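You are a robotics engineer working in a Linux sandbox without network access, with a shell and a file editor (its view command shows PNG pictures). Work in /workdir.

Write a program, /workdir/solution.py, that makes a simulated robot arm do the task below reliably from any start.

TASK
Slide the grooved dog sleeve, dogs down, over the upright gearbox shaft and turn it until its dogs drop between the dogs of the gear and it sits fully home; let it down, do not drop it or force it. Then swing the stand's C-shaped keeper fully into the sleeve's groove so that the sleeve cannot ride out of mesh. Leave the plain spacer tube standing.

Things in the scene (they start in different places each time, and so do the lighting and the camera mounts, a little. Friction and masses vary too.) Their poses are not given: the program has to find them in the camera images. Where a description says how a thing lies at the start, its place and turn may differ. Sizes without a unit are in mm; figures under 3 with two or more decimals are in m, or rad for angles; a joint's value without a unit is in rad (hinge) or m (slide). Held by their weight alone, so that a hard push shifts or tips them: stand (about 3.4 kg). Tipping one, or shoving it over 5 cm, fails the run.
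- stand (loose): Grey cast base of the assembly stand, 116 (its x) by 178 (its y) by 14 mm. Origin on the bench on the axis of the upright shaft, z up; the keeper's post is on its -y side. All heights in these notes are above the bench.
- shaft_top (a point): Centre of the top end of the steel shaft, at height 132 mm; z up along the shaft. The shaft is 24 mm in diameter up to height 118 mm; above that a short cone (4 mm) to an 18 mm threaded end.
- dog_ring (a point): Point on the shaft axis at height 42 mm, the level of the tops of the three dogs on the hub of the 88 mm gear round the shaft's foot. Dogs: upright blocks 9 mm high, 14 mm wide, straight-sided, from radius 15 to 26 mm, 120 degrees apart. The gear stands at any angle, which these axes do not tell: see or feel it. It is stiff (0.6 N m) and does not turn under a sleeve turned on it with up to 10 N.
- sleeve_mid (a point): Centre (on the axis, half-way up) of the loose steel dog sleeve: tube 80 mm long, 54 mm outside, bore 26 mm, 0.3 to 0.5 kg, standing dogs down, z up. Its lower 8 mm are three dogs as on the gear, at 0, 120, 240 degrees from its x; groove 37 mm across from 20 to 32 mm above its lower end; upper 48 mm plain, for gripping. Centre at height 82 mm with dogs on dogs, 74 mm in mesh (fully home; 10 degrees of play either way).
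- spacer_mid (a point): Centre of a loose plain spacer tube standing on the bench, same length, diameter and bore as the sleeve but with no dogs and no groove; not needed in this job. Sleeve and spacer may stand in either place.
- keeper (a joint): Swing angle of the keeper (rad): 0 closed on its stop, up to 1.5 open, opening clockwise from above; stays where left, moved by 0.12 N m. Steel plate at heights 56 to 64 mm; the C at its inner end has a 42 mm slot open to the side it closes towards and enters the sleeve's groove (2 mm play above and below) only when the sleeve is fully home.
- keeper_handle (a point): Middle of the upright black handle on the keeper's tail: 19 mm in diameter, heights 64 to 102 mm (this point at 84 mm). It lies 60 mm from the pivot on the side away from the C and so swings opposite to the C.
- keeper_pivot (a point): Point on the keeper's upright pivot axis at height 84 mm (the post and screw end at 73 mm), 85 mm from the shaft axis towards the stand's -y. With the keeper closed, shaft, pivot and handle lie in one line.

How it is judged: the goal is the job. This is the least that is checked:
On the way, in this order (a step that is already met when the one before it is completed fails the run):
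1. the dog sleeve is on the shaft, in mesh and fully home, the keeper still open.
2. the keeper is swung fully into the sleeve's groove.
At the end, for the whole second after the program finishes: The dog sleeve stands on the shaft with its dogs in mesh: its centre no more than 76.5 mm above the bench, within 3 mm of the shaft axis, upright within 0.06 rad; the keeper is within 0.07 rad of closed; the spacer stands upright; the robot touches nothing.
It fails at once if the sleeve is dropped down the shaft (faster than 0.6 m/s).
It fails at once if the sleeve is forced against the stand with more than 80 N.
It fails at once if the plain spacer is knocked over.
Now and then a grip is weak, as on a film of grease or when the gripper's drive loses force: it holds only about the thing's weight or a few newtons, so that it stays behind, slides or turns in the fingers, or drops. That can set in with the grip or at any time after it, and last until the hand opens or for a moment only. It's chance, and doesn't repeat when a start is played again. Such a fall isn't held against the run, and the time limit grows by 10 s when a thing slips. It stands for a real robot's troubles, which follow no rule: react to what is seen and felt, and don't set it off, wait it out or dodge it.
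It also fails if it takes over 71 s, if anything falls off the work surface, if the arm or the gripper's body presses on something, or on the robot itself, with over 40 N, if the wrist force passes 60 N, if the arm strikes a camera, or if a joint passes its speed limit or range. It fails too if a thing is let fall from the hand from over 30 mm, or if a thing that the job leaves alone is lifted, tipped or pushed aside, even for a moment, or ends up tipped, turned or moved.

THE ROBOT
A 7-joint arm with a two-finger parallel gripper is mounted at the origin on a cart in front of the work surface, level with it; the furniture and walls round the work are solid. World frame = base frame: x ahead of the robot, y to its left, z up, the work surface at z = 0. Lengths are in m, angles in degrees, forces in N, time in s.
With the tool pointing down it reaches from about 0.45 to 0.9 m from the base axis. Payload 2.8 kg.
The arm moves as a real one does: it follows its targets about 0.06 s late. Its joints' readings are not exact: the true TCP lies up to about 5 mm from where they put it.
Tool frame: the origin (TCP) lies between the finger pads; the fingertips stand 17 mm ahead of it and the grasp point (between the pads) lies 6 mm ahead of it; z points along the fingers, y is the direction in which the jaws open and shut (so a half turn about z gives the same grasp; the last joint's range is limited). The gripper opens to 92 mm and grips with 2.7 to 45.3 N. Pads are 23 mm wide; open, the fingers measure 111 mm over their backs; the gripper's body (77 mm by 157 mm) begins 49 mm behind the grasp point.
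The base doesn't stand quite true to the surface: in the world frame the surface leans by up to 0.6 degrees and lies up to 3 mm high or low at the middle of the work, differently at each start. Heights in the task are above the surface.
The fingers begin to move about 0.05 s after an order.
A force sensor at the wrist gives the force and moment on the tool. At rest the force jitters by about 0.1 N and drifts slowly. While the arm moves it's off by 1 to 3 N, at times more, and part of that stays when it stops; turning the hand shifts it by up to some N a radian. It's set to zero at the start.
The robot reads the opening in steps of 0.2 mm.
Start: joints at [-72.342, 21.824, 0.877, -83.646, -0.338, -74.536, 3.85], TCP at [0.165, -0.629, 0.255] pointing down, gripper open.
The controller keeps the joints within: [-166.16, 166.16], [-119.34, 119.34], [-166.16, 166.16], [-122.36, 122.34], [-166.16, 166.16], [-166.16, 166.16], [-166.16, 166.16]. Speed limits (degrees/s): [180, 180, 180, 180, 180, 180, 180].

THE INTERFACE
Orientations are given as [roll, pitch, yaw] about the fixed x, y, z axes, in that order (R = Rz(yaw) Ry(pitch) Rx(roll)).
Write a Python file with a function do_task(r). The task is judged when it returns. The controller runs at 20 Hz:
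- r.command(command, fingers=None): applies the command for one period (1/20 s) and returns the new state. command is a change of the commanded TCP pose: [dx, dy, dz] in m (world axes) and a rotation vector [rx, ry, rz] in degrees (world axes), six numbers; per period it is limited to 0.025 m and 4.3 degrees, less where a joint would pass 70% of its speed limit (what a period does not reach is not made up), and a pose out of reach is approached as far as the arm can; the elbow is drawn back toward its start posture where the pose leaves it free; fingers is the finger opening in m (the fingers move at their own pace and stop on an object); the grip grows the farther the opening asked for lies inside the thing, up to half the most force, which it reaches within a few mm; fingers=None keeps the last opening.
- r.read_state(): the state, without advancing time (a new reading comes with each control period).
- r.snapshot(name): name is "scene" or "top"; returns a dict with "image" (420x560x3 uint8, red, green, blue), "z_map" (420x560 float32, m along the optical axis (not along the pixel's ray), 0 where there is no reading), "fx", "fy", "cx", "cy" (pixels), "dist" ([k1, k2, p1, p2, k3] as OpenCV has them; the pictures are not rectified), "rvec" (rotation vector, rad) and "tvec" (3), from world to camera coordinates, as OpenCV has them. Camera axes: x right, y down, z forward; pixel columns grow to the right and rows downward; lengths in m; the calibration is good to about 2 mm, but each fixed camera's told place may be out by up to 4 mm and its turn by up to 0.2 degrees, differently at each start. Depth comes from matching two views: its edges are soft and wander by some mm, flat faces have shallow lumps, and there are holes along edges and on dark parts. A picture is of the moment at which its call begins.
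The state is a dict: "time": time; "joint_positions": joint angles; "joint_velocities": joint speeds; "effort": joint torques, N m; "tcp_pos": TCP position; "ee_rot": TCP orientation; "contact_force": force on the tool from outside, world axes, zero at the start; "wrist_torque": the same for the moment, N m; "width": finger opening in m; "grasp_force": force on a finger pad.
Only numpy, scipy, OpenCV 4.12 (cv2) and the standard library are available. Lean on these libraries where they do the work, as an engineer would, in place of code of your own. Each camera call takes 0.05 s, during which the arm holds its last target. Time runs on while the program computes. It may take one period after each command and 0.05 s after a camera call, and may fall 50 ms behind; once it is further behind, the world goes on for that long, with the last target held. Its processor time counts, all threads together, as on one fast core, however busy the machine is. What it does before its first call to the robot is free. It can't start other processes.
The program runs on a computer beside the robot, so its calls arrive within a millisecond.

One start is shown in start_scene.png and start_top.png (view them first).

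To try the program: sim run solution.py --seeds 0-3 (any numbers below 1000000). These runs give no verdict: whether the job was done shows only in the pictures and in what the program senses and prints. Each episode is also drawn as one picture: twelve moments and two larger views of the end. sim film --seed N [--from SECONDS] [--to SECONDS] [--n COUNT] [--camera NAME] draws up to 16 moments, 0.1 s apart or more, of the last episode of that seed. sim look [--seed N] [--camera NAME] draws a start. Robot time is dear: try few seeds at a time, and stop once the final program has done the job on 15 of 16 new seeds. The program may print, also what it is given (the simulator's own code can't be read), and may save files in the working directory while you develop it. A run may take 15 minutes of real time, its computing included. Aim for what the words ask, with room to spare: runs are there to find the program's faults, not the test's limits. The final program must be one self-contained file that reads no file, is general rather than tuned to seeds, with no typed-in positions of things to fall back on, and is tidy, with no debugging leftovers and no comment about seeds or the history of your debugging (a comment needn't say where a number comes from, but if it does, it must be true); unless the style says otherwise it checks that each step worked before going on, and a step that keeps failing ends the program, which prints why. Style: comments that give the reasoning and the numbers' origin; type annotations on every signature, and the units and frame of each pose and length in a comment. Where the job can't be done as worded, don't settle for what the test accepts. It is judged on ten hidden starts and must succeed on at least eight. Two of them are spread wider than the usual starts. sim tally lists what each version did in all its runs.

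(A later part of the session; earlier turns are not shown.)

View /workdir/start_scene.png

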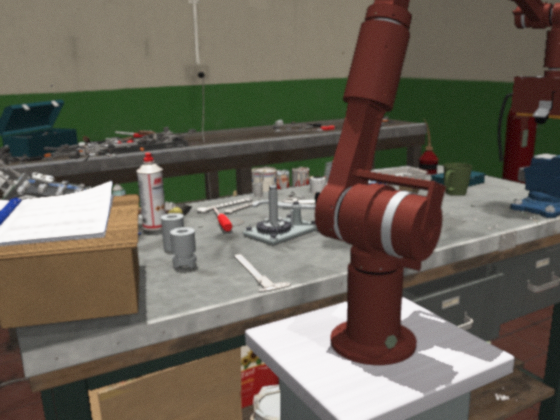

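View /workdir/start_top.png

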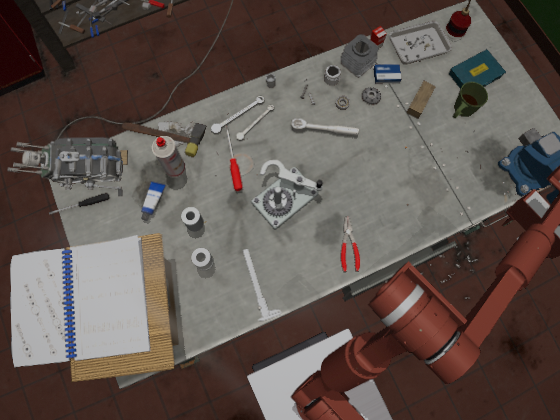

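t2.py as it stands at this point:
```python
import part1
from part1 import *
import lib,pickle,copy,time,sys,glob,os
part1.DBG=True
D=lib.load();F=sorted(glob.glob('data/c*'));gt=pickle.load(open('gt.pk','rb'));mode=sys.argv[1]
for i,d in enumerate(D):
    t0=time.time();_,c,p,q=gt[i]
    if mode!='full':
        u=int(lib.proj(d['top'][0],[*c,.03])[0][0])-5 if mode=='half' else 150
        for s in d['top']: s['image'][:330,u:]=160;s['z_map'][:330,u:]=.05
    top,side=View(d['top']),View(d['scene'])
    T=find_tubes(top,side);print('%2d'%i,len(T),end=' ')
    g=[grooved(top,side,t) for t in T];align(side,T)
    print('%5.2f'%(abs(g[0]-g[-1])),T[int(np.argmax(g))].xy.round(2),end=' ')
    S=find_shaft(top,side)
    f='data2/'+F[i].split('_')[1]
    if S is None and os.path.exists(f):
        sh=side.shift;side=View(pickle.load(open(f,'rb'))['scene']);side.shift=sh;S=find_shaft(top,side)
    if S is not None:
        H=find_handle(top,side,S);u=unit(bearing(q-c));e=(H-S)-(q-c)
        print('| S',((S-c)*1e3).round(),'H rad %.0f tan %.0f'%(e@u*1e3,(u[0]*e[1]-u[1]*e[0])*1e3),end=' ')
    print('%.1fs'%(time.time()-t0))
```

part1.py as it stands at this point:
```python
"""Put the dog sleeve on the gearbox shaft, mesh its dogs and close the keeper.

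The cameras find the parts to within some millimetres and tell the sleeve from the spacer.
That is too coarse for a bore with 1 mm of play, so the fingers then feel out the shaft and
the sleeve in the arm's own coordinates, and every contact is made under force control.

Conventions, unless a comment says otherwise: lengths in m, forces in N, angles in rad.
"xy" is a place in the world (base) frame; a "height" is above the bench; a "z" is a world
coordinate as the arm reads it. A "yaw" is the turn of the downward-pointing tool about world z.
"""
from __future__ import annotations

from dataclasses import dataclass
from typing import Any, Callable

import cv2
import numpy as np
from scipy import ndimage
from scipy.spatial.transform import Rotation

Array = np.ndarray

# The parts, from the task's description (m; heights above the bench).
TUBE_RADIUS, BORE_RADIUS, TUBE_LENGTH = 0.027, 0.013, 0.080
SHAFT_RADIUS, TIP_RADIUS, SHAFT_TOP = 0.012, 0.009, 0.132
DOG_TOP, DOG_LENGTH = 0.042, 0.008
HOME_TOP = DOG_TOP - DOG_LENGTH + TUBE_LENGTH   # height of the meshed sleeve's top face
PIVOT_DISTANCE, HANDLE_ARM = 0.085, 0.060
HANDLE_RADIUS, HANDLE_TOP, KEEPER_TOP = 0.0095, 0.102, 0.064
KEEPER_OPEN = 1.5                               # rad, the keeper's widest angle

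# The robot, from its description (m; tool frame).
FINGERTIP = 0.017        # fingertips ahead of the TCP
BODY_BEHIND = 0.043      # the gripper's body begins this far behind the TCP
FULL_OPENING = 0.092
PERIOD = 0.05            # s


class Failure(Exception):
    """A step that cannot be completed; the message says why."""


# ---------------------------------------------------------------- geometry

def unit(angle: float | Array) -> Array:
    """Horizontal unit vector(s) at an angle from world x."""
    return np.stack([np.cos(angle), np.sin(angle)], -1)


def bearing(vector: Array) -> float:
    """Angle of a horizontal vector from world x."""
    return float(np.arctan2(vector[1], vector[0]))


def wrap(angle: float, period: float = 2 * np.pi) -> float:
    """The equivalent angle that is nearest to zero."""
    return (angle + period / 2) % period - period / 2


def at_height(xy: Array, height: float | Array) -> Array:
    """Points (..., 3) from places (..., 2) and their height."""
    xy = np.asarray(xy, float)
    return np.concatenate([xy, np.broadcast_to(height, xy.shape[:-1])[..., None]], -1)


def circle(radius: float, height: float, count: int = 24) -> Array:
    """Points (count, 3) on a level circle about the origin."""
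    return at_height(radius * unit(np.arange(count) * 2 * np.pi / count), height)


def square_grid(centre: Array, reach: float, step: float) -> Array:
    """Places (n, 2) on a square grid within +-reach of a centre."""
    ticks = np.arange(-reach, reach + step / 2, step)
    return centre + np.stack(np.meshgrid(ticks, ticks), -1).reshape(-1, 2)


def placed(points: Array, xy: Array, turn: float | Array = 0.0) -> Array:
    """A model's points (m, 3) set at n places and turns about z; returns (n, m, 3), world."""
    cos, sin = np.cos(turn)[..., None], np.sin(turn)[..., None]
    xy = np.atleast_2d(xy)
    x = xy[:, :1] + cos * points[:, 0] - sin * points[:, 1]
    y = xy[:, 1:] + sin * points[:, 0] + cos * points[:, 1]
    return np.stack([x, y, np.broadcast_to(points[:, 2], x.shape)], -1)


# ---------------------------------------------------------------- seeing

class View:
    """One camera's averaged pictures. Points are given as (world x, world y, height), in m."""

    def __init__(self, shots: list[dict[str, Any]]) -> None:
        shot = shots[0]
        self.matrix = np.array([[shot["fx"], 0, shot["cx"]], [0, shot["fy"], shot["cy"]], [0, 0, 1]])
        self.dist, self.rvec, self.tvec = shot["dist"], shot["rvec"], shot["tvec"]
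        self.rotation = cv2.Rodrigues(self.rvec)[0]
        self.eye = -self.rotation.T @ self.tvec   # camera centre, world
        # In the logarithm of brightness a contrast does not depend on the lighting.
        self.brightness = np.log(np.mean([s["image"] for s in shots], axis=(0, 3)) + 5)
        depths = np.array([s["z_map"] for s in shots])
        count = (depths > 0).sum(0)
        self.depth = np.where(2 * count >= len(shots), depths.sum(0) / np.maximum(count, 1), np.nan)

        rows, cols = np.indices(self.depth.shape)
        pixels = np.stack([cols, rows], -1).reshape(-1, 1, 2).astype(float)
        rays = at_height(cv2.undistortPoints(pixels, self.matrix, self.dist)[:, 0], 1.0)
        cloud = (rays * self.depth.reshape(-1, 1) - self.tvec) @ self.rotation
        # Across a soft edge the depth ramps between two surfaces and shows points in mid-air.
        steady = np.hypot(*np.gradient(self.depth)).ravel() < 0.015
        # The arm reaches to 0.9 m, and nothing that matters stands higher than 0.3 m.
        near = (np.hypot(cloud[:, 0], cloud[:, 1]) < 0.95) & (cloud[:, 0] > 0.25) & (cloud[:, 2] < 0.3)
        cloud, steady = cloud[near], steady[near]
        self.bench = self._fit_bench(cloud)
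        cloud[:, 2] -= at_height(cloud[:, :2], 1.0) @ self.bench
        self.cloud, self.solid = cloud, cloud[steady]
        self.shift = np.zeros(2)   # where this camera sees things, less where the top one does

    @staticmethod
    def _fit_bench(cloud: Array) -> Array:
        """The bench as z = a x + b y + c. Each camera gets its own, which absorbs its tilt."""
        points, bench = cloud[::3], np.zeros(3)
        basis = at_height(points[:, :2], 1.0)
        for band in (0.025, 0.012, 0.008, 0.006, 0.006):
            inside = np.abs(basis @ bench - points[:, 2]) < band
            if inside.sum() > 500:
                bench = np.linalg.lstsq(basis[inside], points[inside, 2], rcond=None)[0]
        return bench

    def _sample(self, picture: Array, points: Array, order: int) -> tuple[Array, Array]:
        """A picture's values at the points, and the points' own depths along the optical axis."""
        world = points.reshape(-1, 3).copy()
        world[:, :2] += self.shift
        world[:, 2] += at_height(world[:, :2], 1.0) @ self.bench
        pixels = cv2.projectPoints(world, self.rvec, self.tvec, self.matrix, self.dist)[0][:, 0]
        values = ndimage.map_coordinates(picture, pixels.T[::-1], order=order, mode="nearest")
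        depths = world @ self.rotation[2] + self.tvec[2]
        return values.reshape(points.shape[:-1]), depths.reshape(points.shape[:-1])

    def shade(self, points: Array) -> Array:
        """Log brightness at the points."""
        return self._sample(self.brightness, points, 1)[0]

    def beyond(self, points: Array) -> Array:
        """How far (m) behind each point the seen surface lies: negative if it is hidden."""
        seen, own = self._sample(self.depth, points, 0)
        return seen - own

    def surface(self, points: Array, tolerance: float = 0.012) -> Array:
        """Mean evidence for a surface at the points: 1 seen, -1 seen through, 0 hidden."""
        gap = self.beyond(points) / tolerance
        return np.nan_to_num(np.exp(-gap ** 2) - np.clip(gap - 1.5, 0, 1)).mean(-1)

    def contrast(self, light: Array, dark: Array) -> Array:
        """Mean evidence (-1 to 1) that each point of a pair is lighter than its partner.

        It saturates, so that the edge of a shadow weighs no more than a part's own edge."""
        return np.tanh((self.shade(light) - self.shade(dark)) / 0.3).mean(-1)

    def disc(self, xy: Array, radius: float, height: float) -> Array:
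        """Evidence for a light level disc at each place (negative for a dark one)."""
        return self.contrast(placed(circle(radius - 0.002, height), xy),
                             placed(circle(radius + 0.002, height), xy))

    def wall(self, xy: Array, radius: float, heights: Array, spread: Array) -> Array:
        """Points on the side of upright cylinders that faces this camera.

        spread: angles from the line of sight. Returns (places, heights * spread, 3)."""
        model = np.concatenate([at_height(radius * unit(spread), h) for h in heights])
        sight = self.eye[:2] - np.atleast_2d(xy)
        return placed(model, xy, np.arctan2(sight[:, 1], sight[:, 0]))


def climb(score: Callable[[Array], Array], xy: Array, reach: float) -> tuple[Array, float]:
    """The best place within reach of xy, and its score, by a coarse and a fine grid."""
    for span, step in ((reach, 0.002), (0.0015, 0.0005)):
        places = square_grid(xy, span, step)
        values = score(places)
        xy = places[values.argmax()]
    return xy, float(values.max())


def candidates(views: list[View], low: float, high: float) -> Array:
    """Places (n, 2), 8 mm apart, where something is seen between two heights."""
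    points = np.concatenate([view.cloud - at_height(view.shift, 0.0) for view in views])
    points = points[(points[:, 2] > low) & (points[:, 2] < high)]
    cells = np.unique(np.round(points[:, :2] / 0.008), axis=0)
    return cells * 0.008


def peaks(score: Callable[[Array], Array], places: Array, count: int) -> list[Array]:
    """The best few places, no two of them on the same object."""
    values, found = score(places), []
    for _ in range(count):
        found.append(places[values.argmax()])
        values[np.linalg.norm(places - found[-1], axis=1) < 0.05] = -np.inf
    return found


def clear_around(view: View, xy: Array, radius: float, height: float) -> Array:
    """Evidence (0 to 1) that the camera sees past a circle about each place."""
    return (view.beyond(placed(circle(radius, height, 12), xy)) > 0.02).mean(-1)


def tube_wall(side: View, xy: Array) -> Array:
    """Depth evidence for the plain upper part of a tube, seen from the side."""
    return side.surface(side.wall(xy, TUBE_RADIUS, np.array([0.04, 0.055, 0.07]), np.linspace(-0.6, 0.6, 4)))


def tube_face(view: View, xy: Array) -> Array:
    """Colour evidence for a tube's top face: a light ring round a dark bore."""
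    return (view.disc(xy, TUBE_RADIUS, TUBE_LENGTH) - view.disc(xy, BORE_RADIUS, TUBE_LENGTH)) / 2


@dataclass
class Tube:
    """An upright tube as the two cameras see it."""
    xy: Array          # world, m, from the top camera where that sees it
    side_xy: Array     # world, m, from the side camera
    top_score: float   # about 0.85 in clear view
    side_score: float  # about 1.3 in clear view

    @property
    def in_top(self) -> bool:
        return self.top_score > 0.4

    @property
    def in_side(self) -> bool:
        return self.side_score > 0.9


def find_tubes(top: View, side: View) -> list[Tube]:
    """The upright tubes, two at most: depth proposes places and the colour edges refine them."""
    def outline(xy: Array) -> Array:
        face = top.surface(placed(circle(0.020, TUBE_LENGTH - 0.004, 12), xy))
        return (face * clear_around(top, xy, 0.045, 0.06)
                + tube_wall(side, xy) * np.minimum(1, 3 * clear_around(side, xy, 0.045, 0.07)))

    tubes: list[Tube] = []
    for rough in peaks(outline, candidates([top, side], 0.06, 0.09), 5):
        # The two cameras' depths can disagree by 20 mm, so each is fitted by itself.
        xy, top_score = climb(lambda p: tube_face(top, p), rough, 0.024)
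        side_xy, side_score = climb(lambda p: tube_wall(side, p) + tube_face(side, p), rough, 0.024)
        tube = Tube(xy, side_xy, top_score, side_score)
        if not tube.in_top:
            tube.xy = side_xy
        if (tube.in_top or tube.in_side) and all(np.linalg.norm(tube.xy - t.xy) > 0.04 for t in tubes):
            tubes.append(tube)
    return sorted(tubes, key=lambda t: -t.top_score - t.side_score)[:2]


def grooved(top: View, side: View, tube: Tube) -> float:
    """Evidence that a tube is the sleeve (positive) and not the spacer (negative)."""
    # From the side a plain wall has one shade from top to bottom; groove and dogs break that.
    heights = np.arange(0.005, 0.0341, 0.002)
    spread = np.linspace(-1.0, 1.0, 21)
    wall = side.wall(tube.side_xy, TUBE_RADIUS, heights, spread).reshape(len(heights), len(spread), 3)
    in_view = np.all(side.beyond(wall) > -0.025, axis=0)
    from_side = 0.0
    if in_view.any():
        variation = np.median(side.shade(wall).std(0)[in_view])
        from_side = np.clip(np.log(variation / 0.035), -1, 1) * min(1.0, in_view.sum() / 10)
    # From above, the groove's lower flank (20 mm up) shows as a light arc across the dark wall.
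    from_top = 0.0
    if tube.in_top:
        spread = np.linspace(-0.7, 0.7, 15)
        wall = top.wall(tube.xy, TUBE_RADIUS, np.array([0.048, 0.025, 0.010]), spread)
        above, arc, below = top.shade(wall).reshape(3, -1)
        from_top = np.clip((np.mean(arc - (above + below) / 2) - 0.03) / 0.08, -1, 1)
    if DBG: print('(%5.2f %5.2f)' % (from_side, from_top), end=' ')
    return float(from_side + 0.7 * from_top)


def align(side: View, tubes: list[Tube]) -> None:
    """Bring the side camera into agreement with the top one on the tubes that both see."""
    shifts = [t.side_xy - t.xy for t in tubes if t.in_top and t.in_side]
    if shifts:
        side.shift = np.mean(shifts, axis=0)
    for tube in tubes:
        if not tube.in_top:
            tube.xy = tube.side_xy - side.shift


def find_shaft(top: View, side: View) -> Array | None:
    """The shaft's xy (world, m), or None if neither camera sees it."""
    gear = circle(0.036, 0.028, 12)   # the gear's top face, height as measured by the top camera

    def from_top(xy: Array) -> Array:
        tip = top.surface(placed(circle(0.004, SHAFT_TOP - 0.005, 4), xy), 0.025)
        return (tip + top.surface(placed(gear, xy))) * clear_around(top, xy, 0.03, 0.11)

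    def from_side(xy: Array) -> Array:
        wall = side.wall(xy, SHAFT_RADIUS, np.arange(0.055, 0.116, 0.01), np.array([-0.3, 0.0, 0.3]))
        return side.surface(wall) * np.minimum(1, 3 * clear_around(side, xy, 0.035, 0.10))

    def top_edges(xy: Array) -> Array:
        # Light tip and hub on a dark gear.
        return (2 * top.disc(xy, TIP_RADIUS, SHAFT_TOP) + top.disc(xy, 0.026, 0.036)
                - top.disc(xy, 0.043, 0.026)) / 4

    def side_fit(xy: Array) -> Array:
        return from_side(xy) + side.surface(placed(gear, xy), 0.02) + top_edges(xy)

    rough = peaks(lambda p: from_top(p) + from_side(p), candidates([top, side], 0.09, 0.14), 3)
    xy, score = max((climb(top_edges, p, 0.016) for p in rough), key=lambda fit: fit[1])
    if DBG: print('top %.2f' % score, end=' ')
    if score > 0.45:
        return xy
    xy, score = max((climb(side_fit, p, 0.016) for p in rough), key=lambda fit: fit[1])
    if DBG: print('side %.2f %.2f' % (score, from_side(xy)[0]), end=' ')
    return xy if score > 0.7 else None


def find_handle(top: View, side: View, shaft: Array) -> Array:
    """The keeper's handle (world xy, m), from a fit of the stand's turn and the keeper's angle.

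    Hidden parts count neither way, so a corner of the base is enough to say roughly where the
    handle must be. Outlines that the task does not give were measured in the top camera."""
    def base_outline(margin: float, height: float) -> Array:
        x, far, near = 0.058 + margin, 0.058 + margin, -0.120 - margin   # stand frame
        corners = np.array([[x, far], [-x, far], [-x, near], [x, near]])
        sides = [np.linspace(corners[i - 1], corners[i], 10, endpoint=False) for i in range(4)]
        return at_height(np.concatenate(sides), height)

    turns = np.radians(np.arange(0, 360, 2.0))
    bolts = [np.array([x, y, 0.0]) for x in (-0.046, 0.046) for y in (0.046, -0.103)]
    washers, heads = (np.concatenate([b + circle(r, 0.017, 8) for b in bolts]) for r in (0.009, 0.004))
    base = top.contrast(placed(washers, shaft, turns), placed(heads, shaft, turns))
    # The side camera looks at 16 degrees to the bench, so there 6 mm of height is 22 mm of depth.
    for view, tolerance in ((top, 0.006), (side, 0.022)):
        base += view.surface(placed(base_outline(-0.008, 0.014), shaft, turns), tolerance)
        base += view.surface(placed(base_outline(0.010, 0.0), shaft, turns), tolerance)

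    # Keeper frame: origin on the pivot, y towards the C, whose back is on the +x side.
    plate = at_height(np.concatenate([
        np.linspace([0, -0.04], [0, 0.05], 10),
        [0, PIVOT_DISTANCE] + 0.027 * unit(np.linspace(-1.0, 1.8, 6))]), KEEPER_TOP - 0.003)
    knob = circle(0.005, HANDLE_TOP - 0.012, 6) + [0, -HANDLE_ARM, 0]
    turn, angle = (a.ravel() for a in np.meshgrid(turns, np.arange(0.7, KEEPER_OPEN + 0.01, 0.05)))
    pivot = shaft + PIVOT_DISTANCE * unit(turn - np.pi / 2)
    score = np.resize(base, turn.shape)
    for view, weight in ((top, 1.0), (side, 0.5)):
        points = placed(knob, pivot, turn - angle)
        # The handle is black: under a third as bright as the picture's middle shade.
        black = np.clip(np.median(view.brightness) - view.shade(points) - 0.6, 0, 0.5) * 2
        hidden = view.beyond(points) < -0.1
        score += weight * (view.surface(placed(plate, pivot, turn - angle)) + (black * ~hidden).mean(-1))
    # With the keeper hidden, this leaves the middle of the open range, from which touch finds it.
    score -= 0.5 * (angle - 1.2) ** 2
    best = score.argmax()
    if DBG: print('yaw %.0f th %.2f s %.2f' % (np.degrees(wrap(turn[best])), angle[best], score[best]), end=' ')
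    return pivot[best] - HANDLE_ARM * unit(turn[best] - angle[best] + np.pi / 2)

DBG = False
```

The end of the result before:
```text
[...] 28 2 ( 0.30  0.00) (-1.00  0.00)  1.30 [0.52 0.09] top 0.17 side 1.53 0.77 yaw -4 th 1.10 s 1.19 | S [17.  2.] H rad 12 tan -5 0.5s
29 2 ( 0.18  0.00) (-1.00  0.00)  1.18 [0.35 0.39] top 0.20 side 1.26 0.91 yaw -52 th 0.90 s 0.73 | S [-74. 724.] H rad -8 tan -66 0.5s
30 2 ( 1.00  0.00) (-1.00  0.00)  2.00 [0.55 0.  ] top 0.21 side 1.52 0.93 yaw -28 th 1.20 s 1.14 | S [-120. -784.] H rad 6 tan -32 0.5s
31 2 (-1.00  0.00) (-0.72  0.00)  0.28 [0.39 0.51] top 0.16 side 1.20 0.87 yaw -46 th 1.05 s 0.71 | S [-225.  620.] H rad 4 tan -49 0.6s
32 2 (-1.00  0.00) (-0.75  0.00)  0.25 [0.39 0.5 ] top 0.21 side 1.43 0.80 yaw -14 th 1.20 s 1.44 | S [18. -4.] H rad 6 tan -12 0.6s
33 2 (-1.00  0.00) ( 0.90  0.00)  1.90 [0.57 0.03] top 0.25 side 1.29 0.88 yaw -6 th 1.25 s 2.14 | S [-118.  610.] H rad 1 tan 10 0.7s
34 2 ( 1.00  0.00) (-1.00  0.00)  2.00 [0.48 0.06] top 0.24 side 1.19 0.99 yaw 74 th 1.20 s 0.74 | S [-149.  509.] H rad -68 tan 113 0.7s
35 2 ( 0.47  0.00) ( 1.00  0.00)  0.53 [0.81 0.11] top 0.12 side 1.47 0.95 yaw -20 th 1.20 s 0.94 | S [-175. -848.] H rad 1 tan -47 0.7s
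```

```bash
cd /workdir; python3 - <<'E'
s=open('part1.py').read()
s=s.replace('''def tube_wall(''','''def stands_free(side: View, xy: Array, radius: float, height: float) -> Array:
    """Evidence (0 to 1) that a post seen from the side is no piece of something larger.

    Left of it, right of it and over it there must be nothing at the same distance."""
    def gap_at(points: Array) -> Array:
        gap = side.beyond(points)
        return 1.0 - ((gap > -0.06) & (gap < 0.05)).mean(-1)

    levels = height - np.array([0.01, 0.02, 0.03])
    left, right = (gap_at(side.wall(xy, radius + 0.016, levels, np.array([way]))) for way in (np.pi / 2, -np.pi / 2))
    over = gap_at(side.wall(xy, 0.0, height + np.array([0.025, 0.035]), np.zeros(1)))
    return left * right * over


def tube_wall(''')
s=s.replace("tube_wall(side, xy) * np.minimum(1, 3 * clear_around(side, xy, 0.045, 0.07)))","tube_wall(side, xy))")
s=s.replace('''    return side.surface(side.wall(xy, TUBE_RADIUS, np.array([0.04, 0.055, 0.07]), np.linspace(-0.6, 0.6, 4)))
''','''    wall = side.wall(xy, TUBE_RADIUS, np.array([0.04, 0.055, 0.07]), np.linspace(-0.6, 0.6, 4))
    return side.surface(wall) * stands_free(side, xy, TUBE_RADIUS, TUBE_LENGTH)
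''')
s=s.replace("np.minimum(1, 3 * clear_around(side, xy, 0.035, 0.10))","stands_free(side, xy, SHAFT_RADIUS, SHAFT_TOP)")
open('part1.py','w').write(s)
E
for m in full half none; do OMP_NUM_THREADS=1 python3 t2.py $m > o_$m 2>&1 & done; wait; grep side o_full; cut -c1-50 o_full | awk '{print $1,$2}' | tr '\n' ,; cat o_half o_none
```

```text
 2 2 ( 1.00  1.00) (-1.00 -0.58)  3.11 [0.72 0.08] top 0.29 side 1.39 0.78 yaw -4 th 1.25 s 1.36 | S [-304. -291.] H rad -240 tan -67 0.6s
13 2 (-1.00 -0.39) ( 0.97  1.00)  2.94 [0.57 0.03] top 0.24 side 1.26 0.59 yaw -20 th 1.30 s 2.92 | S [-238. -225.] H rad -254 tan -42 0.8s
18 2 ( 0.59  1.00) (-1.00 -0.37)  2.55 [0.51 0.14] top 0.31 side 0.46 0.03 top 0.31 side 1.13 0.72 yaw 14 th 1.50 s 0.91 | S [-294. -375.] H rad -201 tan -83 0.9s
0 2,1 2,2 2,3 2,4 2,5 2,6 2,7 2,8 2,9 2,10 2,11 2,12 2,13 2,14 2,15 2,16 2,17 2,18 2,19 2,20 2,21 2,22 2,23 2,24 2,25 2,26 2,27 2,28 2,29 2,30 2,31 2,32 2,33 2,34 2,35 2, 0 2 ( 0.96  1.00) (-0.72  0.00)  2.38 [0.58 0.08] top 0.29 side 0.90 0.29 yaw 14 th 1.05 s 1.43 | S [ 4. -0.] H rad 6 tan 4 0.9s
 1 2 (-1.00 -0.66) ( 0.08  1.00)  2.24 [0.59 0.11] top 0.24 side 1.01 0.60 yaw -2 th 1.45 s 1.21 | S [  6. -13.] H rad -6 tan 16 0.8s
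 2 2 ( 1.00  0.00) (-1.00  0.00)  2.00 [0.71 0.08] top 0.29 side 1.37 0.82 yaw -14 th 1.20 s 0.75 | S [-306. -293.] H rad -251 tan -51 0.6s
 3 2 (-1.00 -0.44) ( 1.00  1.00)  3.01 [0.58 0.17] top 0.25 side 1.09 0.71 yaw -16 th 1.25 s 1.50 | S [ 10. -10.] H rad 2 tan -11 0.6s
 4 2 ( 1.00  1.00) (-1.00 -0.37)  2.96 [0.47 0.15] top 0.31 side 1.24 0.58 yaw -8 th 1.20 s 1.13 | S [ 8. -8.] H rad -7 tan 13 0.6s
 5 2 ( 1.00  1.00) (-1.00 -0.48)  3.04 [0.44 0.12] top 0.29 side 0.29 0.00 0.5s
 6 2 ( 0.63  1.00) (-1.00 -0.42)  2.62 [0.48 0.1 ] top 0.30 side 1.28 0.66 yaw -10 th 1.25 s 1.99 | S [ 7. -7.] H rad 4 tan -5 0.6s
 7 2 (-1.00 -0.42) ( 0.43  1.00)  2.43 [0.63 0.12] top 0.31 side 1.24 0.49 yaw -6 th 1.40 s 2.72 | S [ 2. -2.] H rad 1 tan 1 0.7s
 8 2 (-1.00 -0.56) ( 0.90  1.00)  2.99 [0.59 0.08] top 0.31 side 0.31 0.00 0.6s
 9 2 ( 1.00  1.00) ( 0.00 -0.69)  2.19 [0.55 0.04] top 0.27 side 1.30 0.68 yaw -8 th 1.15 s 1.51 | S [ 7. -5.] H rad 7 tan 25 0.7s
10 2 ( 1.00  1.00) (-1.00 -0.21)  2.85 [0.51 0.09] top 0.26 side 1.47 0.69 yaw 0 th 1.00 s 2.05 | S [ 7. -5.] H rad 4 tan 2 0.7s
11 2 (-1.00 -0.85) ( 0.99  1.00)  3.28 [ 0.59 -0.04] top 0.36 side 1.48 0.81 yaw 8 th 1.30 s 1.44 | S [ 5. -6.] H rad 2 tan 14 0.6s
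12 2 ( 0.99  1.00) (-1.00 -0.64)  3.14 [0.46 0.15] top 0.33 side 1.08 0.55 yaw -10 th 1.35 s 1.39 | S [ 7. -4.] H rad 0 tan 11 0.7s
13 2 (-1.00  0.00) ( 0.97  0.00)  1.97 [0.57 0.03] top 0.28 side 1.31 0.52 yaw -28 th 1.10 s 1.74 | S [-236. -225.] H rad -264 tan -37 0.6s
14 2 ( 1.00  1.00) (-1.00 -0.35)  2.94 [0.46 0.08] top 0.27 side 1.05 0.41 yaw 8 th 1.25 s 1.51 | S [10. -1.] H rad -3 tan 4 0.8s
15 2 (-1.00 -0.35) ( 1.00  1.00)  2.95 [ 0.7 -0. ] top 0.28 side 1.04 0.53 yaw -2 th 1.35 s 1.24 | S [  9. -13.] H rad -8 tan 15 0.8s
16 2 (-1.00 -0.48) ( 1.00  1.00)  3.04 [0.67 0.14] top 0.29 side 0.38 -0.00 top 0.29 side 0.97 0.69 yaw 6 th 1.35 s 1.41 | S [ 9. -4.] H rad 1 tan 13 1.1s
17 2 (-1.00 -0.33) ( 0.00  1.00)  1.93 [0.6  0.06] top 0.29 side 0.97 0.64 yaw 8 th 1.45 s 1.20 | S [ 9. -9.] H rad -14 tan 11 0.8s
18 2 ( 0.59  0.00) (-1.00  0.00)  1.59 [0.52 0.14] top 0.31 side 0.31 0.00 top 0.31 side 1.28 0.75 yaw -14 th 0.95 s 0.64 | S [-288. -370.] H rad -239 tan -73 1.1s
19 2 ( 1.00  1.00) (-1.00 -0.63)  3.14 [0.44 0.2 ] top 0.35 side 0.40 0.00 0.7s
20 2 (-0.97 -0.31) ( 0.91  1.00)  2.80 [0.55 0.11] top 0.33 side 1.19 0.53 yaw -6 th 1.20 s 1.19 | S [  7. -11.] H rad 4 tan 30 0.8s
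21 2 ( 1.00  1.00) (-0.87 -0.41)  2.86 [0.56 0.16] top 0.29 side 1.36 0.85 yaw -12 th 1.20 s 1.92 | S [12. -9.] H rad 4 tan -3 0.7s
22 2 (-1.00 -0.51) ( 0.84  1.00)  2.89 [0.52 0.06] top 0.27 side 0.93 0.50 yaw -12 th 1.30 s 1.24 | S [ 9. -4.] H rad -0 tan 11 0.8s
23 2 ( 1.00  1.00) (-0.80 -0.31)  2.72 [0.53 0.05] top 0.32 side 0.70 0.22 0.7s
24 2 (-1.00 -0.52) ( 1.00  1.00)  3.06 [0.69 0.13] top 0.33 side 0.90 0.31 yaw -22 th 1.00 s 1.21 | S [13.  2.] H rad 19 tan 120 0.8s
25 2 ( 0.86  1.00) (-1.00 -0.65)  3.02 [0.42 0.06] top 0.35 side 1.44 0.69 yaw -14 th 1.25 s 1.72 | S [ 7. -5.] H rad -3 tan -18 0.8s
26 2 ( 1.00  1.00) (-1.00 -0.63)  3.14 [0.43 0.04] top 0.28 side 1.44 0.71 yaw 24 th 0.90 s 1.46 | S [ 7. -8.] H rad 3 tan 28 0.8s
27 2 (-1.00 -0.62) ( 0.50  1.00)  2.64 [0.6  0.02] top 0.27 side 1.00 0.65 yaw -4 th 1.20 s 1.30 | S [ 4. -5.] H rad -5 tan 6 0.8s
28 2 ( 0.30  0.98) (-1.00 -0.38)  2.25 [0.51 0.09] top 0.30 side 1.58 0.69 yaw 8 th 1.40 s 1.86 | S [ 4. -2.] H rad -1 tan 7 0.7s
29 2 (-1.00 -0.32) ( 0.03  1.00)  1.95 [0.6  0.13] top 0.30 side 0.67 0.00 0.6s
30 2 ( 1.00  1.00) (-1.00 -0.63)  3.14 [0.54 0.  ] top 0.26 side 1.47 0.76 yaw 4 th 1.30 s 1.62 | S [ 8. -8.] H rad 2 tan 29 0.7s
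31 2 (-1.00 -0.62) ( 0.10  1.00)  2.23 [0.67 0.17] top 0.36 side 1.03 0.47 yaw -26 th 1.15 s 2.06 | S [8. 2.] H rad 10 tan -10 0.6s
32 2 (-1.00 -0.46) ( 0.79  1.00)  2.82 [0.55 0.04] top 0.32 side 1.47 0.77 yaw -12 th 1.25 s 1.69 | S [ 8. -6.] H rad 4 tan -10 0.6s
33 2 (-1.00 -1.00) ( 0.90  1.00)  3.30 [0.58 0.03] top 0.31 side 0.51 0.00 0.6s
34 2 ( 1.00  1.00) (-1.00 -0.39)  2.97 [0.48 0.06] top 0.35 side 1.43 0.86 yaw -76 th 1.20 s 1.38 | S [ 6. -1.] H rad -91 tan -119 0.7s
35 2 ( 0.47  1.00) (-1.00 -0.45)  2.48 [0.47 0.18] top 0.31 side 1.39 0.77 yaw 10 th 1.35 s 2.16 | S [ 6. -4.] H rad 5 tan 7 0.6s
 0 2 (-0.72  0.00) ( 0.96  0.00)  1.68 [0.58 0.08] top 0.28 side 0.28 0.00 0.6s
 1 2 (-1.00  0.00) ( 0.08  0.00)  1.08 [0.6 0.1] top 0.24 side 1.01 0.62 yaw -4 th 1.35 s 0.94 | S [ 12. -17.] H rad -2 tan 17 0.6s
 2 2 ( 1.00  0.00) (-1.00  0.00)  2.00 [0.71 0.08] top 0.29 side 1.37 0.82 yaw -14 th 1.20 s 0.75 | S [-306. -293.] H rad -251 tan -51 0.6s
 3 2 (-1.00  0.00) ( 1.00  0.00)  2.00 [0.58 0.17] top 0.25 side 0.98 0.57 yaw -38 th 1.05 s 1.27 | S [  7. -14.] H rad 0 tan -50 0.6s
 4 2 ( 1.00  0.00) (-1.00  0.00)  2.00 [0.47 0.15] top 0.34 side 1.19 0.65 yaw -22 th 1.20 s 0.70 | S [14. -8.] H rad -8 tan -17 0.6s
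 5 2 ( 1.00  0.00) (-1.00  0.00)  2.00 [0.45 0.12] top 0.29 side 0.29 0.00 0.5s
 6 2 ( 0.63  0.00) (-1.00  0.00)  1.63 [0.49 0.1 ] top 0.31 side 1.22 0.67 yaw -10 th 1.25 s 1.64 | S [24. -7.] H rad 4 tan -5 0.6s
 7 2 (-1.00  0.00) ( 0.43  0.00)  1.43 [0.64 0.12] top 0.31 side 1.20 0.54 yaw -20 th 1.25 s 1.80 | S [14. -2.] H rad 5 tan -22 0.6s
 8 2 (-1.00  0.00) ( 0.90  0.00)  1.90 [0.58 0.08] top 0.31 side 0.31 0.00 0.5s
 9 1 ( 1.00  0.00)  0.00 [0.54 0.04] top 0.27 side 1.22 0.66 yaw -18 th 1.20 s 0.81 | S [ -2. -10.] H rad 8 tan 2 0.6s
10 2 ( 1.00  0.00) (-1.00  0.00)  2.00 [0.5  0.09] top 0.26 side 1.42 0.67 yaw -6 th 1.15 s 1.58 | S [-2. -2.] H rad -3 tan -18 0.6s
11 2 (-1.00  0.00) ( 0.99  0.00)  1.99 [ 0.6  -0.04] top 0.35 side 1.45 0.82 yaw -6 th 1.05 s 0.96 | S [10. -4.] H rad 12 tan -4 0.6s
12 2 ( 0.99  0.00) (-1.00  0.00)  1.99 [0.45 0.15] top 0.33 side 1.03 0.55 yaw -12 th 1.35 s 0.70 | S [-2. -7.] H rad 0 tan 7 0.6s
13 2 (-1.00  0.00) ( 0.97  0.00)  1.97 [0.57 0.03] top 0.32 side 1.31 0.52 yaw -28 th 1.10 s 1.74 | S [-236. -225.] H rad -264 tan -37 0.6s
14 2 ( 1.00  0.00) (-1.00  0.00)  2.00 [0.45 0.08] top 0.30 side 1.00 0.47 yaw -6 th 1.00 s 1.05 | S [ 8. -2.] H rad 6 tan -15 0.7s
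15 2 (-1.00  0.00) ( 1.00  0.00)  2.00 [ 0.71 -0.  ] top 0.29 side 1.01 0.51 yaw -18 th 1.10 s 0.78 | S [ 18. -12.] H rad 3 tan -6 0.6s
16 2 (-1.00  0.00) ( 1.00  0.00)  2.00 [0.68 0.13] top 0.29 side 0.29 0.00 top 0.29 side 0.92 0.67 yaw 10 th 1.10 s 0.60 | S [15. -8.] H rad 7 tan 34 0.8s
17 1 (-1.00  0.00)  0.00 [0.47 0.11] top 0.29 side 0.98 0.61 yaw -8 th 1.10 s 0.77 | S [  0. -11.] H rad 1 tan -6 0.6s
18 2 ( 0.59  0.00) (-1.00  0.00)  1.59 [0.52 0.14] top 0.31 side 0.31 0.00 top 0.31 side 1.28 0.75 yaw -14 th 0.95 s 0.64 | S [-288. -370.] H rad -239 tan -73 0.8s
19 2 ( 1.00  0.00) (-1.00  0.00)  2.00 [0.44 0.2 ] top 0.35 side 0.35 0.00 0.5s
20 2 (-0.97  0.00) ( 0.91  0.00)  1.88 [0.55 0.11] top 0.33 side 1.21 0.54 yaw -18 th 1.40 s 0.77 | S [  2. -12.] H rad -0 tan -3 0.7s
21 2 ( 1.00  0.00) (-0.87  0.00)  1.87 [0.57 0.15] top 0.30 side 1.28 0.82 yaw -18 th 1.15 s 1.65 | S [ 20. -16.] H rad 5 tan -14 0.7s
22 2 (-1.00  0.00) ( 0.84  0.00)  1.84 [0.52 0.06] top 0.27 side 0.91 0.60 yaw -16 th 1.15 s 0.85 | S [ 9. -9.] H rad 6 tan 10 0.5s
23 2 ( 1.00  0.00) (-0.80  0.00)  1.80 [0.53 0.05] top 0.31 side 0.31 0.00 0.6s
24 2 (-1.00  0.00) ( 1.00  0.00)  2.00 [0.67 0.13] top 0.34 side 0.87 0.31 yaw -18 th 1.10 s 0.77 | S [-1.  2.] H rad 14 tan 118 0.6s
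25 2 ( 0.86  0.00) (-1.00  0.00)  1.86 [0.42 0.05] top 0.36 side 1.39 0.69 yaw -12 th 1.25 s 1.27 | S [ 10. -12.] H rad -3 tan -14 0.7s
26 2 ( 1.00  0.00) (-1.00  0.00)  2.00 [0.45 0.02] top 0.32 side 1.41 0.71 yaw -44 th 1.35 s 0.98 | S [ 23. -20.] H rad -77 tan -104 0.8s
27 2 (-1.00  0.00) ( 0.50  0.00)  1.50 [0.6  0.01] top 0.36 side 0.88 0.52 yaw -4 th 1.15 s 0.72 | S [  1. -14.] H rad -3 tan 8 0.8s
28 2 ( 0.30  0.00) (-1.00  0.00)  1.30 [0.52 0.09] top 0.29 side 1.53 0.77 yaw -4 th 1.10 s 1.19 | S [17.  2.] H rad 12 tan -5 0.8s
29 1 (-1.00  0.00)  0.00 [0.49 0.18] top 0.30 side 0.30 0.00 0.7s
30 2 ( 1.00  0.00) (-1.00  0.00)  2.00 [0.55 0.  ] top 0.31 side 1.42 0.76 yaw -12 th 1.20 s 1.20 | S [18. -6.] H rad 10 tan 1 0.8s
31 1 (-1.00  0.00)  0.00 [0.53 0.02] top 0.29 side 0.93 0.45 yaw -30 th 1.10 s 1.66 | S [11.  4.] H rad 11 tan -17 0.7s
32 2 (-1.00  0.00) ( 0.79  0.00)  1.79 [0.56 0.04] top 0.32 side 1.43 0.80 yaw -14 th 1.20 s 1.44 | S [18. -4.] H rad 6 tan -12 0.7s
33 2 (-1.00  0.00) ( 0.90  0.00)  1.90 [0.57 0.03] top 0.33 side 0.33 0.00 0.5s
34 2 ( 1.00  0.00) (-1.00  0.00)  2.00 [0.48 0.06] top 0.35 side 1.35 0.87 yaw -94 th 1.20 s 0.74 | S [8. 2.] H rad -129 tan -119 0.6s
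35 2 ( 0.47  0.00) (-1.00  0.00)  1.47 [0.47 0.18] top 0.31 side 1.37 0.82 yaw 8 th 1.30 s 1.63 | S [ 5. -4.] H rad 7 tan 5 0.7s
```

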